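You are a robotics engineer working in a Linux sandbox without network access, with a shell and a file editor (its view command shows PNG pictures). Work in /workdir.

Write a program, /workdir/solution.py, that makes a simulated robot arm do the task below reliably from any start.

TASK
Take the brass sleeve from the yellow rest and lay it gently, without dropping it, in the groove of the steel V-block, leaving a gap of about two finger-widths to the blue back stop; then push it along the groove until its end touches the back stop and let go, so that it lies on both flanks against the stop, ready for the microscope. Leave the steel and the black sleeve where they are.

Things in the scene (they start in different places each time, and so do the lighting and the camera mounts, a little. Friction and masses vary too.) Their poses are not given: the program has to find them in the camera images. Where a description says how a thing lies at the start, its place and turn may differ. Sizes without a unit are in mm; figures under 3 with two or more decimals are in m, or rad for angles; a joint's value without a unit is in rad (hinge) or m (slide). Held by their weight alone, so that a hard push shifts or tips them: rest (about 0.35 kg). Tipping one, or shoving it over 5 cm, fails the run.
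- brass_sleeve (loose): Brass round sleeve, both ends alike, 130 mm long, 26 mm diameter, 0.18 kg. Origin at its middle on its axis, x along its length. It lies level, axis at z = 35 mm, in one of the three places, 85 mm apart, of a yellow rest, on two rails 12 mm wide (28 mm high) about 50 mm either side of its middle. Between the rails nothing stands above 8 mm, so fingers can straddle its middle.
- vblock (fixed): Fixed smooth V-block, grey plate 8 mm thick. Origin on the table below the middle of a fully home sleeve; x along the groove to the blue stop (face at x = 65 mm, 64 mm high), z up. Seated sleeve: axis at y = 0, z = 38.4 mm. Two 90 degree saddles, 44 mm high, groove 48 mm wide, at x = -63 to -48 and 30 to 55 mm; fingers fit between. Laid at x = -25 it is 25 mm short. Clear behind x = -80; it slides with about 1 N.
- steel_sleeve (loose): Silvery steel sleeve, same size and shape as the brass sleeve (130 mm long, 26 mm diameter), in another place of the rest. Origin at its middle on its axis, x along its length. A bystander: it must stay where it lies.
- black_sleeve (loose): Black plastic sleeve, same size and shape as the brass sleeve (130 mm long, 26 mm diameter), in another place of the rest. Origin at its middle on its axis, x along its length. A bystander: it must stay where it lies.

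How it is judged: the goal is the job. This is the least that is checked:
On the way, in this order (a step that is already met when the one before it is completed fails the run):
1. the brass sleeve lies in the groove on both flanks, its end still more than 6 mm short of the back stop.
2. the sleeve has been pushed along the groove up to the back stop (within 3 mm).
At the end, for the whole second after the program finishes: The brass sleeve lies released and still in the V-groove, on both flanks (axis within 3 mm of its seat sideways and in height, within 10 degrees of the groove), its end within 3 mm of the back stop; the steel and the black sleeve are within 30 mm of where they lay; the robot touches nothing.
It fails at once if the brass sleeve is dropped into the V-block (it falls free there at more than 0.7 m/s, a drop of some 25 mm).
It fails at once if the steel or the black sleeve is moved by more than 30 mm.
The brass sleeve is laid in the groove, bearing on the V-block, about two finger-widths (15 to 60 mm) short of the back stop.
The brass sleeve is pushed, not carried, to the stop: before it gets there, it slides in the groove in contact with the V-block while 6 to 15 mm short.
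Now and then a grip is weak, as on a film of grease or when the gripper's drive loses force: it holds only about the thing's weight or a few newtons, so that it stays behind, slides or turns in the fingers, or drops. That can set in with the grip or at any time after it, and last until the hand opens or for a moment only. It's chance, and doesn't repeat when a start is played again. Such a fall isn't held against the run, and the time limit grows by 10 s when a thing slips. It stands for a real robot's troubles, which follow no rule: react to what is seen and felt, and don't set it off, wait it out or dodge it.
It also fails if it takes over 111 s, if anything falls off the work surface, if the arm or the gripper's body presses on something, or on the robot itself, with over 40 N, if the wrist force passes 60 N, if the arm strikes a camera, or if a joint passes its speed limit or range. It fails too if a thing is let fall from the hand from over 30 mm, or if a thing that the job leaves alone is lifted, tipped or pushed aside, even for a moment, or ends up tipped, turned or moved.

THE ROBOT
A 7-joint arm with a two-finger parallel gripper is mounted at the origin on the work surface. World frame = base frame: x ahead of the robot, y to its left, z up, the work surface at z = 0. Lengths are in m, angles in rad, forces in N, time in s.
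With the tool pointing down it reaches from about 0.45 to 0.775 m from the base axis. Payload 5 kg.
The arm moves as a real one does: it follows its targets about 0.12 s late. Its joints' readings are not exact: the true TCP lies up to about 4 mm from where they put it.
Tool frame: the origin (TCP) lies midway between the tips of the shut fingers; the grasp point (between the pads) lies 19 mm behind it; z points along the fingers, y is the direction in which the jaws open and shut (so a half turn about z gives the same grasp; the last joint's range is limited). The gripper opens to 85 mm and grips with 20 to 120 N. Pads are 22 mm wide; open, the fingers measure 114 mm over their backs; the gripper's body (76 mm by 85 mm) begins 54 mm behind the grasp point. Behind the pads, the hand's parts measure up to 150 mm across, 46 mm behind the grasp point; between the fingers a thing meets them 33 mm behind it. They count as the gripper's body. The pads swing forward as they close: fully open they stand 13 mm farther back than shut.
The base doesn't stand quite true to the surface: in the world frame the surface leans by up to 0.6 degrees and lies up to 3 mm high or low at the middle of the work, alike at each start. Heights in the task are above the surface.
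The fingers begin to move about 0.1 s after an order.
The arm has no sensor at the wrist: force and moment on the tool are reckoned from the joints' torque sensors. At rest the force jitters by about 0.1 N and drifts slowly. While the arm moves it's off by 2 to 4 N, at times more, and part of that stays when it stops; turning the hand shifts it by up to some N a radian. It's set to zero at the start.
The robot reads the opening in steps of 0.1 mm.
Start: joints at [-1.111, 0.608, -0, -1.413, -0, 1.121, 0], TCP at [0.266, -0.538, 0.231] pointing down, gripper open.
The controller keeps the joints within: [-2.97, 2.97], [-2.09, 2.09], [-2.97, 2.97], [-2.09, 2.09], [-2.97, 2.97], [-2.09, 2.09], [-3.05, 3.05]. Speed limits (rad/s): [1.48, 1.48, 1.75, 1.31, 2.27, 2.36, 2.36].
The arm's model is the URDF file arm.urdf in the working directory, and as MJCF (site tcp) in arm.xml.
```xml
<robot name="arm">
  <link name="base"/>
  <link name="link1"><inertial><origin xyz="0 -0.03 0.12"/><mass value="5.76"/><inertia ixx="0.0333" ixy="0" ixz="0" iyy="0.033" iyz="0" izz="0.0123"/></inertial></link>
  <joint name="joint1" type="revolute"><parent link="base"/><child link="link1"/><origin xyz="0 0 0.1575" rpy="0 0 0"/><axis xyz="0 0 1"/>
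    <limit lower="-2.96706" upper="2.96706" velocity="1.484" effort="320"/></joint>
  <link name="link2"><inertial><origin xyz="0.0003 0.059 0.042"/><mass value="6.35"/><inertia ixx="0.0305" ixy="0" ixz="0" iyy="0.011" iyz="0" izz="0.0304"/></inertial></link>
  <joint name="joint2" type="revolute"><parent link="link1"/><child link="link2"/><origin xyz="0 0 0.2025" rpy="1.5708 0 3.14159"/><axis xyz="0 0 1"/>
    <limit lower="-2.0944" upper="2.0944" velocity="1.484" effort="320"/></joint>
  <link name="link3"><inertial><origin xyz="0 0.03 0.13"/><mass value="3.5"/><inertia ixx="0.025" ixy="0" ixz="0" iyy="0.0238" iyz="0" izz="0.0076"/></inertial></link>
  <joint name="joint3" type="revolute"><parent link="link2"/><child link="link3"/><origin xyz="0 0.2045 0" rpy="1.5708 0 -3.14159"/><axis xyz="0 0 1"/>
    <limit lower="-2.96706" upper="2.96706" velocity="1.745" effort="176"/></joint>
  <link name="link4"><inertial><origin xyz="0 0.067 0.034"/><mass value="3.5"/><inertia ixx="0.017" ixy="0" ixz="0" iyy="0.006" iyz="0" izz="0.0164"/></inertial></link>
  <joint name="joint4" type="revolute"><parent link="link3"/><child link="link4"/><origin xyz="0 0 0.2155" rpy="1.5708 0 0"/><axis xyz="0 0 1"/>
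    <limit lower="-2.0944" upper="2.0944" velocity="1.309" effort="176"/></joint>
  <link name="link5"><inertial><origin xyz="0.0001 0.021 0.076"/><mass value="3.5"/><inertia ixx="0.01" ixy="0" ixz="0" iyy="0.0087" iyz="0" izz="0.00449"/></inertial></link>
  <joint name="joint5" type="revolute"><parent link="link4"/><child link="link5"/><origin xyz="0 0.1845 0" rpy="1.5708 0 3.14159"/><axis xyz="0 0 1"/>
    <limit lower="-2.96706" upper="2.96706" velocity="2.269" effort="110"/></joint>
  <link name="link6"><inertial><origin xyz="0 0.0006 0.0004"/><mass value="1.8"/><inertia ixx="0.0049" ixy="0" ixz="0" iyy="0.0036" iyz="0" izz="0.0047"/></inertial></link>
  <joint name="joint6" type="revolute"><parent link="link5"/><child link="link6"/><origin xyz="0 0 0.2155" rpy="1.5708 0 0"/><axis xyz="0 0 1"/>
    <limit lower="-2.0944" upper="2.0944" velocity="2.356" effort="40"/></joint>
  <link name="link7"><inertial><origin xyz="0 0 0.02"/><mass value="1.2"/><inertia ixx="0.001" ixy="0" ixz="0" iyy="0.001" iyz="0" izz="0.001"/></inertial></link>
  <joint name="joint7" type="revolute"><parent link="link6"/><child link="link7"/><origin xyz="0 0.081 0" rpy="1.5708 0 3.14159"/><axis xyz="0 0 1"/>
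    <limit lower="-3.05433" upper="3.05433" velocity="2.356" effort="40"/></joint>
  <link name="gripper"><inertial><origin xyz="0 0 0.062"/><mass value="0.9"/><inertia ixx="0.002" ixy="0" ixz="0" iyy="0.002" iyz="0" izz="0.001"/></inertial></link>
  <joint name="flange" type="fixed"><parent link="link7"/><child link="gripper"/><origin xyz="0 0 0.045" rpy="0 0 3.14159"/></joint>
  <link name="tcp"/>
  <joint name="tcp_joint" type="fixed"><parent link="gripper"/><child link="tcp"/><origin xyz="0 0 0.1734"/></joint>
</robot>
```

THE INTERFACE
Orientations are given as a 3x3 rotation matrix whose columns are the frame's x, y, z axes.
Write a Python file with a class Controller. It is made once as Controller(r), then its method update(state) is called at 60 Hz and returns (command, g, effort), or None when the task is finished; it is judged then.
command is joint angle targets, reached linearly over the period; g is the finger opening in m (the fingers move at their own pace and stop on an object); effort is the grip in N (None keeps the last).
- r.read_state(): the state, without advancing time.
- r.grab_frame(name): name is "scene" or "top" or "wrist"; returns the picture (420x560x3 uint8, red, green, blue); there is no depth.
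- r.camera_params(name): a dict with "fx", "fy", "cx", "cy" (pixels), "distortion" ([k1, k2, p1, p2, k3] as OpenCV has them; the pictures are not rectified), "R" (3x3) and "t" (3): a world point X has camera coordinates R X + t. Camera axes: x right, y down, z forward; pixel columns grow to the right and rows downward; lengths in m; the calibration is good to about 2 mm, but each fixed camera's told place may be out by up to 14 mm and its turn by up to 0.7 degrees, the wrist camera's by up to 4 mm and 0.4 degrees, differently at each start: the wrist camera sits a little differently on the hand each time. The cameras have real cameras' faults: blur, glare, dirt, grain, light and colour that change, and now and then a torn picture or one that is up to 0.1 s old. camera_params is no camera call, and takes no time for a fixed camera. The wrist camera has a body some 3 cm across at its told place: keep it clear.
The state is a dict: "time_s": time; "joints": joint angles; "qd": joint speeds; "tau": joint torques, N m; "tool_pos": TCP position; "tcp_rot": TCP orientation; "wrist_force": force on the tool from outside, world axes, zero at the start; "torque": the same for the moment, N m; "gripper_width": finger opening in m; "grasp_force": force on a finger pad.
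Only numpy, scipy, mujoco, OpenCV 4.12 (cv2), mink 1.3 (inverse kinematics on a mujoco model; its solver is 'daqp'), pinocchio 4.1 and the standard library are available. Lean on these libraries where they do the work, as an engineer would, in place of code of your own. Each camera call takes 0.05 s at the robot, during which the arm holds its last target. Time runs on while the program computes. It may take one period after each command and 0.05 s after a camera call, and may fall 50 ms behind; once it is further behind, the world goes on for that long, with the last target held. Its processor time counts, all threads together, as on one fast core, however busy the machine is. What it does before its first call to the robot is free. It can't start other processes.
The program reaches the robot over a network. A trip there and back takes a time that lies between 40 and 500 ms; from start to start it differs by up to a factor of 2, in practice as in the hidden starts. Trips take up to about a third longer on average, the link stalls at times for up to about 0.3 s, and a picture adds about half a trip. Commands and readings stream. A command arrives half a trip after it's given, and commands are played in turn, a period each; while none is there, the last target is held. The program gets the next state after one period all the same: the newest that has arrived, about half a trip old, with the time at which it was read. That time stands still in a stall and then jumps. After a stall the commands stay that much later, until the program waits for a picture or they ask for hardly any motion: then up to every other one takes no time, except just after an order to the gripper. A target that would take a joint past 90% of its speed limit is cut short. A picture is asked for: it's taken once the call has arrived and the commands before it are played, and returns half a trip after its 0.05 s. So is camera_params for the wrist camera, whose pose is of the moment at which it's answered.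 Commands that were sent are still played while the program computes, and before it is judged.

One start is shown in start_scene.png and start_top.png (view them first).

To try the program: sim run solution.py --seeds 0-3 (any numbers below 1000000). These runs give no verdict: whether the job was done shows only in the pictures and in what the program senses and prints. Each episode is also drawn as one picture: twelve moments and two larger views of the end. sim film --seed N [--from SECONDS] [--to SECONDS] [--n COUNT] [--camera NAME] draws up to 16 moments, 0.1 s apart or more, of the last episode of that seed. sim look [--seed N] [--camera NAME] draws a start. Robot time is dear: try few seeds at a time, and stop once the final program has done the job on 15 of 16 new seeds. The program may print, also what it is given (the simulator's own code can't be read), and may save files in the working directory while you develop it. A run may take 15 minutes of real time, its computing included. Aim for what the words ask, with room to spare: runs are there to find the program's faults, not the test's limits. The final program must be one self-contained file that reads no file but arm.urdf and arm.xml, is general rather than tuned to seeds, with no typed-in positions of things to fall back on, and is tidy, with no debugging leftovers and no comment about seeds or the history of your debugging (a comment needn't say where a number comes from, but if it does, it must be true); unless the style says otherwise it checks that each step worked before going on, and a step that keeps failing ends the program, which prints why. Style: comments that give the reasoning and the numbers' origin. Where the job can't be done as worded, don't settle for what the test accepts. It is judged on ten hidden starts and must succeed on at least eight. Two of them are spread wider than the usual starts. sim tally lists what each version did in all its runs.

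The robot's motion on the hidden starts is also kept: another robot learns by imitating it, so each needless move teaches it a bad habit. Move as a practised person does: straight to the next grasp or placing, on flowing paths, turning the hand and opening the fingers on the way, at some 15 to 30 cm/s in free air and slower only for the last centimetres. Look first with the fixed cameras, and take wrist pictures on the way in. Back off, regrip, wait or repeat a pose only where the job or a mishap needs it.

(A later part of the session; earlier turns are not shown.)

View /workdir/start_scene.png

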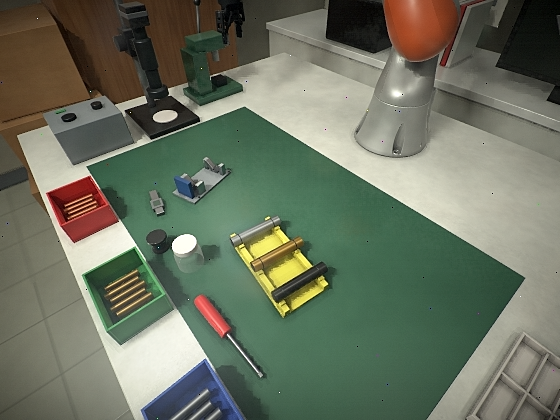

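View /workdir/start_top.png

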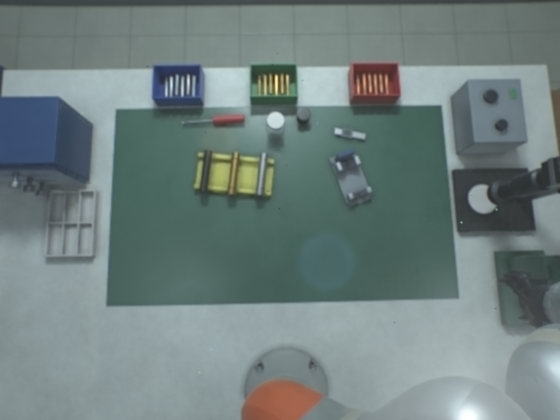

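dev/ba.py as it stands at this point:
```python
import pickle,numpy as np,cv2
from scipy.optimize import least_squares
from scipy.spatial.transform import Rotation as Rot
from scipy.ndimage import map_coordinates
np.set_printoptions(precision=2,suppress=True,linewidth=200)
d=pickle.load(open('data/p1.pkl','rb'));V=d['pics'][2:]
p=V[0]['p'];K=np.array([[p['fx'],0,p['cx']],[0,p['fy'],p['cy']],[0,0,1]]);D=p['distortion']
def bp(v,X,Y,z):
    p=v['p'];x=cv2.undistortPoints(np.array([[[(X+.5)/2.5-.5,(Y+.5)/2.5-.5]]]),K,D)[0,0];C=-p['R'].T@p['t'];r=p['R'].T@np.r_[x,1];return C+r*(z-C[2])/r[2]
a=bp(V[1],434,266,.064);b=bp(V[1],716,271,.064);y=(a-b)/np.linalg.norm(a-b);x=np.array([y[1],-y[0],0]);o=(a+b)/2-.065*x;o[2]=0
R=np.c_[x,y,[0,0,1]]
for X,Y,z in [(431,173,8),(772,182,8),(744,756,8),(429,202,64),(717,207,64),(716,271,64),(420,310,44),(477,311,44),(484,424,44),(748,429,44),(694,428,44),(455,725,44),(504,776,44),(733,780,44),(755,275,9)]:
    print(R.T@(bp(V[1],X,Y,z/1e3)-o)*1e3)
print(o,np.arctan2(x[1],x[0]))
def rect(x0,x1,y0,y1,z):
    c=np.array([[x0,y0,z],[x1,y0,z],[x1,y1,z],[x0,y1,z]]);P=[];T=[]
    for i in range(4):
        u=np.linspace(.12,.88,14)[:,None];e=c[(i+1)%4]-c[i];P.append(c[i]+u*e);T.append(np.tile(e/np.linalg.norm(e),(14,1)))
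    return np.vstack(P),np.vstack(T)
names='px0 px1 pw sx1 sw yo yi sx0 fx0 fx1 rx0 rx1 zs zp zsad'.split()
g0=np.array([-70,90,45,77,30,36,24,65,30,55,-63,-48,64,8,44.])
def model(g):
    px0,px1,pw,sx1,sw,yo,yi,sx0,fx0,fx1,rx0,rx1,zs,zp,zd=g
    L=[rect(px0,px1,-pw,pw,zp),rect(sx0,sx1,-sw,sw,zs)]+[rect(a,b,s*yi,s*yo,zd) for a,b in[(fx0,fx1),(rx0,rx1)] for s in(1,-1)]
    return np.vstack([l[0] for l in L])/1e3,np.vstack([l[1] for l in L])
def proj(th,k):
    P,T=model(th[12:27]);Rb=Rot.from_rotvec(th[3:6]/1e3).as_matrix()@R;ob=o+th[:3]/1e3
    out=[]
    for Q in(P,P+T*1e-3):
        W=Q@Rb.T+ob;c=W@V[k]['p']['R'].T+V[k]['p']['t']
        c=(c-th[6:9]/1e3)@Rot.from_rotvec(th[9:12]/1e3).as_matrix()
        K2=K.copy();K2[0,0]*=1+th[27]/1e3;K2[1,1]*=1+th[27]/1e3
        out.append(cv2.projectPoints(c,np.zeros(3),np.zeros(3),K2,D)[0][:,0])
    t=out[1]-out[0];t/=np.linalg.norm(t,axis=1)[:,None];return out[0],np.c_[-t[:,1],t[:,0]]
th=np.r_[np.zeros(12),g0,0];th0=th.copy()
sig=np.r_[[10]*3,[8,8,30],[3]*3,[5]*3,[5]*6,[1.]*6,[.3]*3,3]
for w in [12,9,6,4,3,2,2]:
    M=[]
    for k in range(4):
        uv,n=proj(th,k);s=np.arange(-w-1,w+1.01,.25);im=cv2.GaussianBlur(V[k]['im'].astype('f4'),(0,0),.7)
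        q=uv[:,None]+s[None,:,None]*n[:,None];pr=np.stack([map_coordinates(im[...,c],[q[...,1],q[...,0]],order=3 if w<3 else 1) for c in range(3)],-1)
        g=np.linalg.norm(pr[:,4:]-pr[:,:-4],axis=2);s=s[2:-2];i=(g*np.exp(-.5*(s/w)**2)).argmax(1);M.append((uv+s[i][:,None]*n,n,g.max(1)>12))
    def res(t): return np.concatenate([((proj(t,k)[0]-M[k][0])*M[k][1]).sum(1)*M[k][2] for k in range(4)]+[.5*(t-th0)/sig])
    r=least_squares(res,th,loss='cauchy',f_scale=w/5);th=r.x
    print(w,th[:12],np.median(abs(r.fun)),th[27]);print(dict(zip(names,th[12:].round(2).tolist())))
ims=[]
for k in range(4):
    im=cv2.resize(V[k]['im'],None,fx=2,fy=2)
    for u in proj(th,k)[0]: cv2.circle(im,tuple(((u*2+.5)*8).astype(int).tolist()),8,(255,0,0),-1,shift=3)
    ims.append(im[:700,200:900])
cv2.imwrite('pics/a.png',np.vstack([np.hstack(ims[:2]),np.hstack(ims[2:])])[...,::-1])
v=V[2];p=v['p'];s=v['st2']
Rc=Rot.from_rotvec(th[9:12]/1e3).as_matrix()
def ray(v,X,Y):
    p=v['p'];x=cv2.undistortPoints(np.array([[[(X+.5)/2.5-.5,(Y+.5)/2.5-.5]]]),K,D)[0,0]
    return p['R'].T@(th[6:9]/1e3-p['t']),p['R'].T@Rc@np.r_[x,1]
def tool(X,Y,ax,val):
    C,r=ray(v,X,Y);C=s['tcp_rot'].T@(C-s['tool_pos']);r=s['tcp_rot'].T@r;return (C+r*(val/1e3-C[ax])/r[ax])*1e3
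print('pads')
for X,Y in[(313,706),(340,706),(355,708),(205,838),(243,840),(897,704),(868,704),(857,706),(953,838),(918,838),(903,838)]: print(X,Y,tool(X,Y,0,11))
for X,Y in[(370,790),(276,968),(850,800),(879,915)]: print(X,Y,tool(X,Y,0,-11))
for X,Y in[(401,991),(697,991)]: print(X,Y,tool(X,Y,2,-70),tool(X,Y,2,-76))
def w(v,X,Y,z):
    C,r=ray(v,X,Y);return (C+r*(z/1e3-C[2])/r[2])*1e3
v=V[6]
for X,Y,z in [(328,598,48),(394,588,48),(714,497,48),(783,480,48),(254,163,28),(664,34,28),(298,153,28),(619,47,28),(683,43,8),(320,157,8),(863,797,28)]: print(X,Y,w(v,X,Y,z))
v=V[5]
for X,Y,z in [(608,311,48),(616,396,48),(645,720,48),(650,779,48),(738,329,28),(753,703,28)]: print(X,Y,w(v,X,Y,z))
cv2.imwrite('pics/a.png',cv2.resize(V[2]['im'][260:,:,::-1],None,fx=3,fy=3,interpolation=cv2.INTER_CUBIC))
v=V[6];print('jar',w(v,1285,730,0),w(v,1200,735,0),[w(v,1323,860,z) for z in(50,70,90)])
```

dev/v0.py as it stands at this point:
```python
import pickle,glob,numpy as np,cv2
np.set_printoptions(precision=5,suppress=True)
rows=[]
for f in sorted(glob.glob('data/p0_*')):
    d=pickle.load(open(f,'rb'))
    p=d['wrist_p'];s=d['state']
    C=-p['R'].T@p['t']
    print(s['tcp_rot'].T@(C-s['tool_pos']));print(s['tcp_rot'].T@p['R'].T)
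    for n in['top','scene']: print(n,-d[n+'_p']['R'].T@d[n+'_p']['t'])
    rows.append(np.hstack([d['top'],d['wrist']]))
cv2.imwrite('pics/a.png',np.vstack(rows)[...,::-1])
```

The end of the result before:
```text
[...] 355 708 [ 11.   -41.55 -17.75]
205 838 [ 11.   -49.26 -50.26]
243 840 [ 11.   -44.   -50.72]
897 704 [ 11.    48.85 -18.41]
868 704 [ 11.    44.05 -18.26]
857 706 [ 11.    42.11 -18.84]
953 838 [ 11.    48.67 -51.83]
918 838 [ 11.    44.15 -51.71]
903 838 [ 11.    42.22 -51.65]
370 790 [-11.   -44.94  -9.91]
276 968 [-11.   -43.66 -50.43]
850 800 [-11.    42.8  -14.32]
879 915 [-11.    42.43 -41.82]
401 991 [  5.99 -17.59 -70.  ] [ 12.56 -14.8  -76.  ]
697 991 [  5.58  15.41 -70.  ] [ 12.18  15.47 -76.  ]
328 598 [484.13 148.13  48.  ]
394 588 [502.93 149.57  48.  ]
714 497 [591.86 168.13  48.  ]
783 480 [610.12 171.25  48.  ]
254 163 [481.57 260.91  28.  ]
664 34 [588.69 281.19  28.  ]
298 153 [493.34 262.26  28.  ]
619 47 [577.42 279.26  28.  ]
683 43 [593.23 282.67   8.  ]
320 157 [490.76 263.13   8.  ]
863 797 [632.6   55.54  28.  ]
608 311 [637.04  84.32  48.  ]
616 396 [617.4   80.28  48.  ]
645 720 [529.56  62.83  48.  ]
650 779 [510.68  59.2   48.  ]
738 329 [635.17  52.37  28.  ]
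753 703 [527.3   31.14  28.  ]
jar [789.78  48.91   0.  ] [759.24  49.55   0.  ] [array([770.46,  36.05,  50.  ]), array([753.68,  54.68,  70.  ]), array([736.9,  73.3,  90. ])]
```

```bash
cd /workdir; cat > solution.py <<'E'
"""Lay the brass sleeve in the V-block and push it home against the back stop.

The top camera places the rest and the V-block roughly.  One wrist picture above the sleeve
and one above the V-block place them to about a millimetre, by fitting their edges.  The last
millimetres of laying and of pushing are done by feel.  Lengths are in m, angles in rad.
"""
import os

import cv2
import mink
import mujoco
import numpy as np
from scipy.optimize import least_squares
from scipy.spatial.transform import Rotation

MM = 1e-3
DT = 1 / 60
UP = np.array([0.0, 0.0, 1.0])

# Sizes given in the task.
RADIUS, HALF_LENGTH = 13 * MM, 65 * MM
REST_AXIS_Z, REST_PITCH = 35 * MM, 85 * MM
SEAT_Z, LAY_X = 38.4 * MM, -25 * MM
FULL_OPEN, PAD_HALF_WIDTH = 85 * MM, 11 * MM
# Sizes measured in wrist pictures: the dark rings lie this far from a sleeve's middle.
RING_X = 45 * MM
# Boxes (x0, x1, y0, y1, z0, z1) in mm: the task's figures, completed from wrist pictures.
PLATE = (-80, 85, -42, 42, 0, 8)
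STOP = (65, 76.7, -26.8, 26.8, 8, 64)
SADDLES = [(30, 55, -36, 36, 8, 44), (-63, -48, -36, 36, 8, 44)]
SADDLE_TOPS = [(x0, x1, y0, y1, 8, 44) for x0, x1, *_ in SADDLES
               for y0, y1 in ((-36, -23.5), (23.5, 36))]
REST_FLOOR = (-56, 56, -110, 110, 0, 8)
REST_RAILS = [(-56, -44, -110, 110, 0, 28), (44, 56, -110, 110, 0, 28)]

GRIP_N = 20          # ample for 1.8 N of sleeve, and it slips before the wrist feels 60 N
GRIP_DEPTH = 16 * MM  # sleeve axis behind the TCP: mid pad, fingertips 11 mm off the rest's floor
APPROACH_OPEN = 50 * MM  # 12 mm to spare on each side of the sleeve
LOOK_Z = 0.125       # TCP height at which a whole sleeve shows ahead of the open fingers
CARRY_Z = 0.095      # the held sleeve passes over the stop (64 mm) and the jars
FREE_SPEED, TURN_SPEED = 0.28, 1.2


class Failure(Exception):
    """A step keeps failing: the program ends."""


class Mishap(Exception):
    """The sleeve is not where it should be: look for it and go on from there."""


# ---------------------------------------------------------------------------- geometry

def frame(position, yaw=0.0, pitch=0.0):
    """4x4 pose whose x axis points along `yaw` and dips by `pitch`."""
    cy, sy, cp, sp = np.cos(yaw), np.sin(yaw), np.cos(pitch), np.sin(pitch)
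    return np.array([[cy * cp, -sy, cy * sp, position[0]],
                     [sy * cp, cy, sy * sp, position[1]],
                     [-sp, 0, cp, position[2]],
                     [0, 0, 0, 1]])


def rigid(rotation, position):
    pose = np.eye(4)
    pose[:3, :3], pose[:3, 3] = rotation, position
    return pose


# The "hand" frame is the tool frame turned upright (z up, x towards the camera), so that
# hand, sleeve and V-block all have the same orientation when they are lined up.
FLIP = np.diag([1.0, -1.0, -1.0, 1.0])
inv = np.linalg.inv


def apply(pose, points):
    return np.asarray(points) @ pose[:3, :3].T + pose[:3, 3]


def yaw_of(pose):
    return np.arctan2(pose[1, 0], pose[0, 0])


def pitch_of(pose):
    return -np.arcsin(pose[2, 0])


def wrap(angle, period=2 * np.pi):
    return (angle + period / 2) % period - period / 2


def at_height(pose, z):
    """The level pose straight above or below `pose`."""
    return frame((pose[0, 3], pose[1, 3], z), yaw_of(pose))


def corners(box):
    return np.array([(x, y, z) for x in box[:2] for y in box[2:4] for z in box[4:]]) * MM


def line(start, end, step):
    """Samples along an edge given in mm, clear of its corners: rows of (point, tangent)."""
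    start, span = np.array(start, float), np.subtract(end, start)
    length = np.linalg.norm(span)
    u = np.linspace(1.5 / length, 1 - 1.5 / length, max(3, int(length / step)))[:, None]
    return np.hstack([(start + u * span) * MM, np.tile(span / length, (len(u), 1))])


def top_edges(box, step):
    x0, x1, y0, y1, _, z = box
    ring = [(x0, y0, z), (x1, y0, z), (x1, y1, z), (x0, y1, z)]
    return np.vstack([line(ring[i - 1], ring[i], step) for i in range(4)])


def place(pose, edges):
    return np.hstack([apply(pose, edges[:, :3]), edges[:, 3:] @ pose[:3, :3].T])


PLATE_EDGES = top_edges(PLATE, 4)
BLOCK_EDGES = np.vstack([PLATE_EDGES, top_edges(STOP, 2)] + [top_edges(b, 3) for b in SADDLE_TOPS])

# Outline of the fully open pads in the hand frame, read from wrist pictures.  Their corners
# are rounded, so the tip's front edge shows higher than the 13 mm of the tip itself.
PAD_EDGES = np.vstack([line((x0, s * y0, z0), (x1, s * y1, z1), step) for s in (-1, 1)
                       for (x0, y0, z0), (x1, y1, z1), step in (
                           ((11, 42.5, 17.6), (11, 50, 17.6), 0.7),
                           ((11, 49, 18), (11, 49, 34), 1.5),
                           ((7, 42.7, 13), (-7, 42.7, 13), 1.5),
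                           ((-11, 42.7, 18), (-11, 42.7, 42), 2))]
                      + [line((12.3, -15, 76), (12.3, 15, 76), 2)])

SIDE_X = np.linspace(-62 * MM, 62 * MM, 32)
ARC = np.linspace(-1.05, 1.05, 13)
ON_RING = np.r_[np.zeros(2 * len(SIDE_X) + 2 * len(ARC), bool), np.ones(2 * len(ARC), bool)]


def sleeve_edges(pose, eye):
    """A sleeve's two outlines, then the arcs of its ends and rings that face `eye`."""
    _, ey, ez = (eye - pose[:3, 3]) @ pose[:3, :3]
    facing, grazing = np.arctan2(ez, ey), np.arccos(RADIUS / np.hypot(ey, ez))
    x = np.r_[SIDE_X, SIDE_X, np.repeat([-HALF_LENGTH, HALF_LENGTH, -RING_X, RING_X], len(ARC))]
    angle = facing + np.r_[np.repeat([-grazing, grazing], len(SIDE_X)), np.tile(ARC, 4)]
    arc = np.arange(len(x)) >= 2 * len(SIDE_X)
    c, s = np.cos(angle), np.sin(angle)
    return place(pose, np.column_stack([x, RADIUS * c, RADIUS * s, ~arc, -s * arc, c * arc]))


def finger_boxes(opening):
    """Boxes in the hand frame that cover the fingers and the gripper's body, for masking."""
    y = opening / MM / 2
    tip = 57.2 - np.sqrt(57.5 ** 2 - (y - 5.6) ** 2)  # swing of a link: 0 shut, 13 mm open
    boxes = [(-40, 14, -45, 45, 74, 100)]
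    for s in (-1, 1):
        boxes += [(-12, 12, s * (y - 1), s * (y + 15), tip, tip + 45),
                  (-19, 19, s * (y - 3), s * 75, tip + 42, 90)]
    return boxes


# ------------------------------------------------------------------------------ vision

class View:
    """A picture with its lens distortion removed, and the camera's pose in the world."""

    def __init__(self, image, params, pose):
        self.K = np.array([[params["fx"], 0, params["cx"]], [0, params["fy"], params["cy"]], [0, 0, 1]])
        image = cv2.undistort(cv2.medianBlur(image, 3), self.K, np.asarray(params["distortion"], float))
        self.rgb = cv2.GaussianBlur(image.astype(np.float32), (0, 0), 0.7)
        # Brightness and two colour differences; the latter count extra, since shadows and
        # highlights hardly show in them and brass on yellow shows in little else.
        self.planes = cv2.transform(self.rgb, np.array([[.33, .33, .33], [1.2, -1.2, 0], [.4, .4, -.8]]))
        self.pose = pose
        self.free = np.zeros(image.shape[:2], np.uint8)
        self.free[6:-6, 6:-6] = 1
        # An edge counts once it stands well above the grain (grey levels per pixel).
        grain = np.median(np.linalg.norm(np.diff(self.planes[::4], axis=1), axis=2))
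        self.faint = max(2.0, 2.2 * grain)

    @property
    def eye(self):
        return self.pose[:3, 3]

    def project(self, points):
        p = ((points - self.eye) @ self.pose[:3, :3]) @ self.K.T
        return p[..., :2] / p[..., 2:]

    def project_edges(self, edges):
        """Pixel positions and unit normals of edge samples."""
        uv = self.project(edges[..., :3])
        t = self.project(edges[..., :3] + MM * edges[..., 3:]) - uv
        return uv, t[..., ::-1] * (1, -1) / (np.linalg.norm(t, axis=-1, keepdims=True) + 1e-9)

    @staticmethod
    def sample(image, uv):
        uv = uv.astype(np.float32)
        values = cv2.remap(image, uv.reshape(len(uv), -1, 2), None, cv2.INTER_LINEAR)
        return values.reshape(uv.shape[:-1] + image.shape[2:])

    def masked(self, pose, boxes):
        """The usable pixels, less those that `boxes` at `pose` cover."""
        free = self.free.copy()
        for box in boxes:
            hull = cv2.convexHull(self.project(apply(pose, corners(box))).astype(np.int32))
            cv2.fillConvexPoly(free, hull, 0)
        return free

    def overhead(self, origin, shape, step, z):
        """The picture laid on the plane at height z: rows run along x, columns along y."""
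        x, y = np.mgrid[:shape[0], :shape[1]] * step
        uv = self.project(np.dstack([x + origin[0], y + origin[1], np.full(shape, z)]))
        return cv2.remap(self.rgb, uv.astype(np.float32), None, cv2.INTER_LINEAR,
                         borderMode=cv2.BORDER_REPLICATE)

    def edge_map(self, blur):
        """Three planes that give, for a normal at angle a, the evidence of an edge as
        plane 0 + plane 1 * cos 2a + plane 2 * sin 2a: 1 on a clear edge, whatever its contrast."""
        gx = cv2.Sobel(self.planes, -1, 1, 0, scale=1 / 8)
        gy = cv2.Sobel(self.planes, -1, 0, 1, scale=1 / 8)
        xx, yy, xy = (cv2.transform(a * b, np.ones((1, 3))) for a, b in ((gx, gx), (gy, gy), (gx, gy)))
        weight = self.free / (xx + yy + (2 * self.faint) ** 2)
        return cv2.GaussianBlur(cv2.merge([(xx - yy) * weight, 2 * xy * weight]), (0, 0), blur)

    def sweep(self, edges, shifts, edge_map):
        """Evidence for `edges` moved by each of `shifts`, which are small enough to leave
        the edges' directions in the picture as they are."""
        _, n = self.project_edges(edges)
        double = np.column_stack([n[:, 0] ** 2 - n[:, 1] ** 2, 2 * n[:, 0] * n[:, 1]])
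        to_pixels = (self.pose[:3, :3] @ self.K.T)
        p = (((edges[:, :3] - self.eye) @ to_pixels).astype(np.float32)
             + (shifts @ to_pixels).astype(np.float32)[:, None])
        values = self.sample(edge_map, p[..., :2] / p[..., 2:])
        return values.reshape(len(shifts), -1) @ double.ravel().astype(np.float32) / len(edges)

    def fit(self, model, start, sigma, seen, dark_lines=None, windows=(5, 3, 2, 2)):
        """Adjust parameters until the edges `model(parameters)` lie on edges in the picture.

        `sigma` is the spread expected about `start`, `seen` says which samples are not hidden,
        and `dark_lines` which are thin dark lines instead of steps.  Returns the parameters
        and, for each sample, whether the picture bears it out to within a pixel.
        """
        x, start, sigma = np.array(start, float), np.array(start, float), np.array(sigma)
        for window in windows:
            uv, n = self.project_edges(model(x))
            s = np.arange(-window - 2, window + 2.01, 0.5)
            across = uv[:, None] + s[:, None] * n[:, None]
            along = (n[:, ::-1] * (1, -1))[:, None]
            profile = sum(self.sample(self.planes, across + k * along) for k in (-1, 0, 1)) / 3
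            strength = np.linalg.norm(profile[:, 5:-3] - profile[:, 3:-5], axis=2)
            if dark_lines is not None:
                grey = profile[dark_lines, :, 0]
                strength[dark_lines] = (grey[:, :-8] + grey[:, 8:]) / 2 - grey[:, 4:-4]
            s, left, mid, right = s[5:-5], strength[:, :-2], strength[:, 1:-1], strength[:, 2:]
            peaks = np.where((mid >= left) & (mid > right) & (mid > self.faint), np.sqrt(abs(mid)), 0)
            best = (np.arange(len(uv)), (peaks * np.exp(-0.5 * (s / window * 1.5) ** 2)).argmax(1))
            found = seen & (peaks[best] > 0)
            bend = np.minimum(left[best] - 2 * mid[best] + right[best], -1e-6)
            offset = s[best[1]] + np.clip(0.25 * (left[best] - right[best]) / bend, -0.25, 0.25)
            target = uv + offset[:, None] * n

            def misses(p):
                return ((self.project(model(p)[:, :3]) - target) * n).sum(1)

            def residuals(u):
                # Robust (Cauchy) in the edges, which may be false ones; plain in the prior.
                r, scale = misses(start + u * sigma)[found], window / 4
                return np.r_[np.sign(r) * scale * np.sqrt(np.log1p((r / scale) ** 2)), u]

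            x = start + sigma * least_squares(residuals, (x - start) / sigma, max_nfev=4).x
        return x, found & (abs(misses(x)) < 1.0)

    def visible(self, edges, free=None):
        return self.sample(self.free if free is None else free, self.project(edges[:, :3])) > 0


def chroma(rgb):
    """Red-green and yellow-blue shares of a colour, which shade and exposure leave alone."""
    r, g, b = np.moveaxis(rgb, -1, 0)
    return np.stack([r - g, (r + g) / 2 - b], -1) / (r + g + b + 30)[..., None]


def shift_grid(reach, step):
    x, y = np.mgrid[-reach:reach + 1e-9:step, -reach:reach + 1e-9:step]
    return np.column_stack([x.ravel(), y.ravel(), np.zeros(x.size)])


def match_pattern(view, patches, z, period):
    """Find a pattern of coloured boxes on the mat.  Returns its pose and correlation (0 to 1)."""
    step, half = 4 * MM, 36
    origin, shape = np.array([0.24, -0.60]), (185, 300)  # the arm's reach, plus a pattern's size
    colours = chroma(view.overhead(origin, shape, step, z))
    colours -= np.median(colours[30:-30, 30:-30], axis=(0, 1))
    # Colours as differences from the mat, cut off so that gaudy clutter can't dominate.
    limit = 0.15
    colours = np.clip(colours, -limit, limit).astype(np.float32)

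    def match(yaw, window):
        pattern = np.zeros((2 * half + 1, 2 * half + 1, 2), np.float32)
        for box, colour in patches:
            cells = apply(frame((0, 0, 0), yaw), corners(box))[:, 1::-1] / step + half
            cv2.fillConvexPoly(pattern, cv2.convexHull((cells * 16).astype(np.int32)), colour, shift=4)
        scores = cv2.matchTemplate(window, cv2.GaussianBlur(pattern, (0, 0), 1), cv2.TM_CCOEFF)
        _, score, _, (column, row) = cv2.minMaxLoc(scores)
        return score / np.linalg.norm(pattern), yaw, row, column, pattern

    _, yaw, row, column, _ = max((match(a, colours) for a in np.arange(0, period, np.pi / 12)),
                                 key=lambda m: m[0])
    row0, column0 = max(row - 4, 0), max(column - 4, 0)
    window = colours[row0:row + 2 * half + 5, column0:column + 2 * half + 5]
    _, yaw, row, column, pattern = max((match(yaw + a, window) for a in np.radians(np.arange(-12, 13, 2))),
                                       key=lambda m: m[0])
    quality = cv2.matchTemplate(window, pattern, cv2.TM_CCOEFF_NORMED)[row, column]
    xy = origin + step * (np.array([row0 + row, column0 + column]) + half)
    return frame((*xy, 0), wrap(yaw, period)), quality


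def warmth(view, sleeve):
    """How much redder than blue a sleeve's top is: high for brass, about 0 for steel or black."""
    top = [(x, y, 0.9 * RADIUS) for x in np.linspace(-55, 55, 23) * MM for y in (-5 * MM, 0, 5 * MM)]
    uv = view.project(apply(sleeve, top))
    r, g, b = view.sample(view.rgb, uv).T
    return np.median((r - b) / (r + g + b + 150))


def rest_places(rest):
    return [rest @ frame((0, k * REST_PITCH, REST_AXIS_Z)) for k in (-1, 0, 1)]


def survey(view):
    """Rough poses of the rest and the V-block from a fixed camera, and the worse match of the two."""
    yellow, grey, blue, dull = (0.12, 0.15), (0.1, -0.03), (0.03, -0.15), (0.11, 0.05)
    sleeves = [(-65, 65, y - 11, y + 11, 0, 0) for y in (-85, 0, 85)]
    rest, rest_match = match_pattern(view, [(REST_FLOOR, yellow)] + [(b, dull) for b in sleeves], 0.02, np.pi)
    block, block_match = match_pattern(view, [(PLATE, grey), ((62, 82, -27, 27, 0, 0), blue)], 0.02, 2 * np.pi)
    return rest, block, min(rest_match, block_match)


def fit_mount(view, hand):
    """The wrist camera's true pose on the hand, found from where the open pads show."""
    def moved(p):
        return hand @ frame(p[:3], p[3])

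    edge_map, edges = view.edge_map(1.2), place(hand, PAD_EDGES)
    shifts = np.vstack([shift_grid(5 * MM, 0.5 * MM) + z * MM * UP for z in range(-4, 5)])
    start = shifts[view.sweep(edges, shifts @ hand[:3, :3].T, edge_map).argmax()]
    p, good = view.fit(lambda p: place(moved(p), PAD_EDGES), (*start, 0), [2 * MM] * 3 + [0.004],
                       view.visible(edges), windows=(3, 2, 2))
    # Pads that seem moved one way mean a camera that is moved the other way.
    return inv(moved(p)) @ view.pose, good.mean()


def fit_sleeve(view, guess, sigma):
    """Refine a sleeve's pose; `sigma` is for x, y, z, yaw and pitch in its own frame.
    Returns the pose and the shares of its outline and of its rings that were found."""
    def pose(p):
        return guess @ frame(p[:3], *p[3:])

    seen = view.visible(sleeve_edges(guess, view.eye))
    p, good = view.fit(lambda p: sleeve_edges(pose(p), view.eye), np.zeros(5), sigma, seen, ON_RING)
    outline, rings = (good[part].sum() / max(seen[part].sum(), 0.45 * part.sum()) for part in (~ON_RING, ON_RING))
    return pose(p), outline, rings


def find_resting_sleeve(view, guess, reach):
    """The level sleeve within `reach` and 10 degrees of `guess`, and how well it fits (0 to 1)."""
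    edge_map, shifts = view.edge_map(2.0), shift_grid(reach, 2 * MM)
    tries = []
    for turn in np.radians(np.arange(-10, 11, 2)):
        pose = guess @ frame((0, 0, 0), turn)
        edges = sleeve_edges(pose, view.eye)
        scores = view.sweep(edges, shifts, edge_map)
        tries += [(scores[i], frame(shifts[i]) @ pose) for i in np.argsort(scores)[-1:]]
    tries.sort(key=lambda t: -t[0])
    fits = [fit_sleeve(view, pose, (4 * MM, 4 * MM, 3 * MM, 0.04, 0.004)) for _, pose in tries[:3]]
    pose, outline, rings = max(fits, key=lambda f: f[1] + f[2])
    return pose, (outline + rings) / 2


def find_block(view, guess, reach):
    """The V-block within `reach` and 10 degrees of `guess`, and the share of its edges found."""
    def seen_at(pose):
        edges = place(pose, BLOCK_EDGES)
        seen = view.visible(edges)
        plate = slice(len(PLATE_EDGES))
        seen[plate] = view.visible(edges[plate], view.masked(pose, SADDLES + [STOP]))
        return seen

    edge_map, shifts = view.edge_map(2.0), shift_grid(reach, 2 * MM)
    tries = []
    for turn in np.radians(np.arange(-10, 11, 2)):
        pose = guess @ frame((0, 0, 0), turn)
        scores = view.sweep(place(pose, BLOCK_EDGES[::2]), shifts, edge_map)
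        tries.append((scores.max(), frame(shifts[scores.argmax()]) @ pose))
    rough = max(tries, key=lambda t: t[0])[1]

    def pose(p):
        return rough @ frame(p[:3], *p[3:])

    seen = seen_at(rough)
    p, good = view.fit(lambda p: place(pose(p), BLOCK_EDGES), np.zeros(5),
                       (4 * MM, 4 * MM, 4 * MM, 0.04, 0.006), seen, windows=(6, 4, 3, 2, 2))
    return pose(p), good.sum() / max(seen.sum(), 0.3 * len(seen))


def find_held_sleeve(view, hand, expected):
    """The sleeve's pose in the hand, and how well it fits.  The pads hold it in their middle
    plane, so it can only have slid along or down them, or turned about their normal."""
    def slid(pose):
        return fit_sleeve(view, hand @ pose, (2 * MM, 0.5 * MM, 1 * MM, 0.006, 0.015))

    fits = [slid(expected)]
    if min(fits[0][1:]) < 0.6:
        edge_map = view.edge_map(1.5)
        x, z = np.mgrid[-30:31:1.0, -16:10:1.0] * MM
        shifts = np.column_stack([x.ravel(), np.zeros(x.size), z.ravel()])
        tries = []
        for pitch in np.radians(np.arange(-45, 46, 3)):
            pose = frame((0, 0, GRIP_DEPTH), 0, pitch)
            scores = view.sweep(sleeve_edges(hand @ pose, view.eye), shifts @ hand[:3, :3].T, edge_map)
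            tries.append((scores.max(), frame(shifts[scores.argmax()]) @ pose))
        tries.sort(key=lambda t: -t[0])
        fits += [slid(pose) for _, pose in tries[:4]]
    pose, outline, rings = max(fits, key=lambda f: f[1] + f[2])
    return inv(hand) @ pose, (outline + rings) / 2


# ------------------------------------------------------------------------------ motion

def progress(t, cruise, ramp):
    """Share of a leg done at time t: a steady speed for `cruise` s, blurred by a smooth `ramp`."""
    def integral(t):
        u = np.clip(t / ramp, 0, 1)
        return ramp * (u ** 3 - u ** 4 / 2) + max(t - ramp, 0)
    return (integral(t) - integral(t - cruise)) / cruise


class Arm:
    """Hand motions as generators that yield once per control period."""

    def __init__(self):
        path = os.path.join(os.path.dirname(os.path.abspath(__file__)), "arm.xml")
        model = mujoco.MjModel.from_xml_path(path if os.path.exists(path) else "arm.xml")
        self.configuration = mink.Configuration(model)
        self.reach = mink.FrameTask("tcp", "site", position_cost=1.0, orientation_cost=0.3)
        # Joint 3 is held near zero, which takes up the spare freedom and keeps the elbow up.
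        self.posture = mink.PostureTask(model, cost=[0, 0, 0.05, 0, 0, 0, 0])
        self.posture.set_target(np.zeros(7))
        self.limits = [mink.ConfigurationLimit(model, min_distance_from_limits=0.03)]
        self.opening = FULL_OPEN
        self.state = self.target = None

    def begin(self, state):
        self.state = state
        self.configuration.update(state["joints"])
        self.target = self.hand

    @property
    def hand(self):
        """The hand's pose by the newest joint readings."""
        return rigid(self.state["tcp_rot"], self.state["tool_pos"]) @ FLIP

    def aim(self, pose):
        self.target = pose
        self.reach.set_target(mink.SE3.from_matrix(pose @ FLIP))
        for _ in range(2):
            step = mink.solve_ik(self.configuration, [self.reach, self.posture], 1.0, "daqp",
                                 damping=1e-5, limits=self.limits)
            self.configuration.integrate_inplace(step, 1.0)

    def wait(self, seconds):
        for _ in range(round(seconds / DT)):
            yield

    def until(self, condition, seconds):
        for _ in range(round(seconds / DT)):
            if condition():
                return True
            yield
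        return False

    def path(self, *legs):
        """Poses, one per period, through legs of (pose, speed, ramp).  Each leg sets in while
        the one before it fades, which rounds the corners."""
        plan, last, start = [], self.target, 0.0
        for pose, speed, ramp in legs:
            shift = pose[:3, 3] - last[:3, 3]
            turn = np.array([wrap(yaw_of(pose)) - wrap(yaw_of(last)), pitch_of(pose) - pitch_of(last)])
            cruise = max(np.linalg.norm(shift) / speed, abs(turn).max() / TURN_SPEED, 0.1)
            if plan:
                start -= min(ramp, plan[-1][2])
            plan.append((start, cruise, ramp, np.r_[shift, turn]))
            last, start = pose, start + cruise + ramp
        first = np.r_[self.target[:3, 3], yaw_of(self.target), pitch_of(self.target)]

        def pose_at(t):
            p = first + sum(progress(t - t0, cruise, ramp) * change for t0, cruise, ramp, change in plan)
            return frame(p[:3], *p[3:])

        return pose_at, start

    def move(self, *legs, abort=None):
        """Follow the legs.  If `abort()` comes true, brake along the path and return False."""
        pose_at, duration = self.path(*legs)
        t, pace, braking = 0.0, 1.0, False
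        while t < duration and pace > 0:
            braking = braking or bool(abort and abort())
            if braking:
                pace -= DT / 0.25
            t += max(pace, 0) * DT
            self.aim(pose_at(t))
            yield
        return not braking

    def touch(self, approach, direction, travel, lead):
        """Run the `approach` motion, then creep on along `direction` until the hand feels
        resistance.  Returns how far it crept, or None if it felt nothing within `travel`.

        The arm is stiff (about 40 N/mm when pressed on the table) and news of a contact takes
        some 0.7 s to turn into a command, so a slow speed alone is no protection.  The command
        is never more than `lead` ahead of the newest reading, which bounds the force however
        the link stalls.
        """
        readings = []

        def record():
            readings.append((self.state["tool_pos"] @ direction, -self.state["wrist_force"] @ direction))

        for _ in approach:
            record()
            yield
        origin, sent = self.target, 0.0
        zero = origin[:3, 3] @ direction
        for _ in range(round((3 + 1.5 * travel / lead) / DT)):
            record()
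            done, force = np.array(readings).T
            done -= zero
            # The force reading has an offset of several N that depends on the motion, so it is
            # compared with its level just before; its ripple is about 1 N.
            before = force[(done > done[-1] - 8 * MM) & (done < done[-1] - 0.4 * MM)]
            if len(before) and done[-1] > -6 * MM and force[-3:].min() - np.median(before) > 3.5:
                self.aim(frame(done[-3] * direction) @ origin)
                return done[-3]
            if done[-1] > travel - 0.1 * MM:
                break
            sent = max(sent, min(sent + lead / 0.6 * DT, max(done[-1], 0) + lead, travel))
            self.aim(frame(sent * direction) @ origin)
            yield
        return None


# ---------------------------------------------------------------------------- the task

class Controller:
    def __init__(self, r):
        cv2.setNumThreads(1)
        self.r = r
        self.arm = Arm()
        self.arm.begin(r.read_state())
        # The arm is still, so the told pose gives the camera's mount; later poses then follow
        # from the joint readings without another trip over the network.
        self.wrist = r.camera_params("wrist")
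        self.mount = inv(self.arm.hand) @ inv(rigid(self.wrist["R"], self.wrist["t"]))
        self.mount_known = False
        self.rest = self.block = None
        self.steps = self.job()

    def update(self, state):
        self.arm.state = state
        try:
            next(self.steps)
        except StopIteration:
            return None
        except Failure as reason:
            print(f"Giving up: {reason}")
            return None
        return self.arm.configuration.q.copy(), self.arm.opening, GRIP_N

    def note(self, text):
        print(f"{self.arm.state['time_s']:5.1f} s  {text}")

    def job(self):
        sleeve = self.look_over_table()
        sleeve = yield from self.approach_rest(sleeve)
        held = yield from self.grasp(sleeve)
        held = yield from self.carry(held)
        sleeve = yield from self.lay(held)
        yield from self.push(sleeve)
        yield from self.inspect()

    # Looking

    def fixed_view(self, name):
        params = self.r.camera_params(name)
        return View(self.r.grab_frame(name), params, inv(rigid(params["R"], params["t"])))

    def wrist_view(self):
        """A wrist picture with the fingers masked.  The arm lags 0.12 s and a picture may be
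        0.1 s old, hence the short rest before it."""
        yield from self.arm.wait(0.2)
        image = self.r.grab_frame("wrist")
        self.arm.state = self.r.read_state()
        hand, opening = self.arm.hand, self.arm.state["gripper_width"]
        view = View(image, self.wrist, hand @ self.mount)
        if not self.mount_known and opening > FULL_OPEN - MM:
            mount, quality = fit_mount(view, hand)
            self.note(f"mount {(mount[:3, 3] - self.mount[:3, 3]) / MM} {quality:.2f}")
            if quality > 0.5:
                self.mount, self.mount_known = mount, True
                view.pose = hand @ mount
        view.free = view.masked(hand, finger_boxes(opening))
        return view

    def look_over_table(self):
        """Place the rest and the V-block roughly; returns the brass sleeve's rough pose."""
        for name in ("top", "scene", "top", "scene"):
            view = self.fixed_view(name)
            self.rest, self.block, quality = survey(view)
            self.note(f"survey {quality:.2f}")
            if quality > 0.5:
                return max(rest_places(self.rest), key=lambda pose: warmth(view, pose))
        raise Failure("the fixed cameras do not show the rest and the V-block")

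    # Steps

    def approach_rest(self, guess):
        arm = self.arm
        yield from arm.move((at_height(guess, LOOK_Z), FREE_SPEED, 0.6))
        for _ in range(3):
            view = yield from self.wrist_view()
            sleeve, quality = find_resting_sleeve(view, guess, 36 * MM)
            self.note(f"sleeve {sleeve[:3, 3] / MM} {(sleeve[:3, 3] - guess[:3, 3]) / MM} {quality:.2f} warm {warmth(view, sleeve):.2f}")
            if quality > 0.5:
                self.block = frame(sleeve[:3, 3] - guess[:3, 3]) @ self.block
                return sleeve
        raise Failure("no sleeve")

    def grasp(self, sleeve):
        arm = self.arm
        grip = at_height(sleeve, sleeve[2, 3] - GRIP_DEPTH)
        arm.opening = APPROACH_OPEN
        yield from arm.move((at_height(grip, sleeve[2, 3] + 35 * MM), 0.2, 0.35), (grip, 0.12, 0.35))
        arm.opening = 0.0
        if not (yield from arm.until(lambda: self.holding() and arm.state["grasp_force"] > 0.5 * GRIP_N, 2.5)):
            raise Failure("no grip")
        held = inv(grip) @ sleeve
        return frame((held[0, 3], 0, held[2, 3]), 0, pitch_of(held))

    def holding(self):
        return abs(self.arm.state["gripper_width"] - 2 * RADIUS) < 3 * MM

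    def carry(self, held):
        arm = self.arm
        above = at_height(self.block @ frame((LAY_X, 0, 0)), CARRY_Z)
        if not (yield from arm.move((at_height(arm.target, CARRY_Z), 0.2, 0.4), (above, FREE_SPEED, 0.5),
                                    abort=lambda: not self.holding())):
            yield from self.wrist_view()
            raise Failure("lost")
        for _ in range(3):
            view = yield from self.wrist_view()
            seen, quality = find_held_sleeve(view, arm.hand, held)
            self.note(f"held {seen[:3, 3] / MM} {np.degrees([yaw_of(seen), pitch_of(seen)])} {quality:.2f}")
            view.free = view.masked(arm.hand @ seen, [(-65, 66, -14, 14, -10, 10)])
            block, block_quality = find_block(view, self.block, 30 * MM)
            self.note(f"block {block[:3, 3] / MM} {(block[:3, 3] - self.block[:3, 3]) / MM} {np.degrees(pitch_of(block)):.2f} {block_quality:.2f}")
            if min(quality, block_quality) > 0.5:
                self.block = block
                return held
        raise Failure("no block")

    def lay(self, held):
        arm = self.arm
        laid = self.block @ frame((LAY_X, 0, SEAT_Z))
        down = laid @ inv(held)
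        approach = arm.move((frame(25 * MM * UP) @ down, 0.15, 0.35), (frame(2 * MM * UP) @ down, 0.05, 0.35))
        crept = yield from arm.touch(approach, -UP, 5 * MM, 0.8 * MM)
        self.note(f"laid {crept}")
        arm.opening = APPROACH_OPEN
        yield from arm.wait(0.3)
        return laid

    def push(self, sleeve):
        arm = self.arm
        x = (inv(self.block) @ sleeve)[0, 3]

        def behind(x, z):
            return self.block @ frame((x - HALF_LENGTH - PAD_HALF_WIDTH, 0, z))

        def approach():
            over = 70 * MM
            for _ in arm.move((at_height(arm.target, self.block[2, 3] + over), 0.15, 0.3),
                              (behind(x - 12 * MM, over), 0.15, 0.3), (behind(x - 12 * MM, 32 * MM), 0.1, 0.3),
                              (behind(-2 * MM, 32 * MM), 0.04, 0.3)):
                if arm.target[2, 3] > self.block[2, 3] + 58 * MM:
                    arm.opening = 0.0
                yield

        crept = yield from arm.touch(approach(), self.block[:3, 0], 6 * MM, 0.7 * MM)
        self.note(f"pushed {crept}")

    def inspect(self):
        arm = self.arm
        yield from arm.move((arm.target @ frame((-8 * MM, 0, 0)), 0.05, 0.2),
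                            (arm.target @ frame((-8 * MM, 0, 45 * MM)), 0.15, 0.3),
                            (self.block @ frame((-40 * MM, 0, LOOK_Z)), 0.2, 0.4))
        view = yield from self.wrist_view()
        sleeve, outline, rings = fit_sleeve(view, self.block @ frame((0, 0, SEAT_Z)), (4 * MM, 2 * MM, 2 * MM, 0.02, 0.01))
        self.note(f"final {(inv(self.block) @ sleeve)[:3, 3] / MM} {outline:.2f} {rings:.2f}")
E
cat > dev/ts.py <<'E'
import sys;sys.path.insert(0,'.')
from solution import *
import pickle,glob,re,time
np.set_printoptions(precision=2,suppress=True,linewidth=200)
p=pickle.load(open(sorted(glob.glob('data/p0_*'))[1],'rb'))['top_p']
fs=sorted(glob.glob('pics/look_*'),key=lambda f:int(re.findall(r'\d+',f)[0]))+['start_top.png']
ims=[cv2.imread(f)[...,::-1].copy() for f in fs]+[pickle.load(open(f,'rb'))['top'] for f in glob.glob('data/p0_*')]+[pickle.load(open('data/p1.pkl','rb'))['pics'][0]['im']]
out=[]
for im in ims:
    t=time.process_time();v=View(im,p,inv(rigid(p['R'],p['t'])));r,b,q=survey(v);w=np.array([warmth(v,s) for s in rest_places(r)])
    print(r[:2,3],round(np.degrees(yaw_of(r))),b[:2,3],round(np.degrees(yaw_of(b))),'%.2f'%q,w,'%.2f'%(time.process_time()-t))
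    o=v.rgb.astype('u1').copy()
    for e in [place(r,top_edges(REST_FLOOR,10)),place(b,top_edges(PLATE,10)),place(b,top_edges(STOP,5)),sleeve_edges(rest_places(r)[w.argmax()],v.eye)[::4]]:
        for u in v.project(e[:,:3]): o[int(u[1]+.5),int(u[0]+.5)]=(255,0,0)
    out.append(o[110:310,120:460])
cv2.imwrite('pics/a.png',np.vstack([np.hstack(out[i:i+4]) for i in range(0,24,4)])[...,::-1])
E
python dev/ts.py
```

View /workdir/pics/a.png

```text
[0.62 0.3 ] -6 [ 0.56 -0.19] -19 0.84 [-0.    0.14  0.02] 0.22
[0.65 0.09] -15 [ 0.54 -0.18] 0 0.88 [ 0.01  0.12 -0.02] 0.21
[0.58 0.1 ] 0 [ 0.63 -0.15] -19 0.77 [0.02 0.04 0.14] 0.20
[0.41 0.18] -15 [ 0.57 -0.17] -11 0.88 [-0.05 -0.03  0.1 ] 0.22
[0.56 0.19] 11 [ 0.59 -0.18] -7 0.86 [0.02 0.06 0.15] 0.21
[0.59 0.14] -6 [ 0.5  -0.06] -13 0.48 [0.01 0.14 0.04] 0.21
[0.51 0.15] -26 [ 0.56 -0.1 ] 7 0.83 [ 0.02 -0.01  0.13] 0.20
[0.57 0.3 ] 6 [ 0.53 -0.29] 9 0.86 [0.14 0.   0.03] 0.23
[0.53 0.25] 24 [ 0.6  -0.29] -19 0.88 [0.03 0.16 0.01] 0.21
[0.48 0.12] 0 [ 0.56 -0.27] -21 0.79 [0.06 0.   0.01] 0.21
[0.59 0.24] -24 [ 0.5  -0.04] -13 0.87 [0.01 0.15 0.03] 0.20
[0.55 0.28] -9 [ 0.66 -0.24] -11 0.84 [ 0.11 -0.    0.01] 0.20
[0.66 0.32] 24 [ 0.57 -0.11] 11 0.79 [-0.02  0.13  0.  ] 0.19
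[0.52 0.1 ] -24 [0.52 0.1 ] -116 0.23 [0.   0.14 0.02] 0.20
[0.61 0.17] 26 [ 0.52 -0.09] -6 0.84 [0.05 0.03 0.16] 0.20
[0.67 0.18] -11 [ 0.68 -0.21] -9 0.82 [ 0.02  0.14 -0.  ] 0.20
[0.59 0.21] 19 [ 0.52 -0.24] -21 0.89 [-0.    0.04  0.15] 0.21
[0.45 0.14] 9 [0.44 0.2 ] 90 0.30 [0.   0.03 0.15] 0.23
[0.54 0.1 ] 15 [ 0.65 -0.12] 0 0.58 [ 0.01  0.12 -0.02] 0.22
[0.54 0.19] -34 [ 0.66 -0.2 ] -17 0.87 [0.05 0.02 0.15] 0.23
[0.66 0.15] -8 [ 0.65 -0.21] 17 0.82 [-0.02  0.1   0.01] 0.21
[0.45 0.21] 17 [ 0.63 -0.01] 17 0.74 [ 0.11  0.   -0.02] 0.20
[0.56 0.16] 11 [ 0.63 -0.25] -19 0.85 [0.06 0.   0.01] 0.21
[0.56 0.16] 11 [ 0.63 -0.25] -19 0.85 [0.06 0.   0.01] 0.21
```

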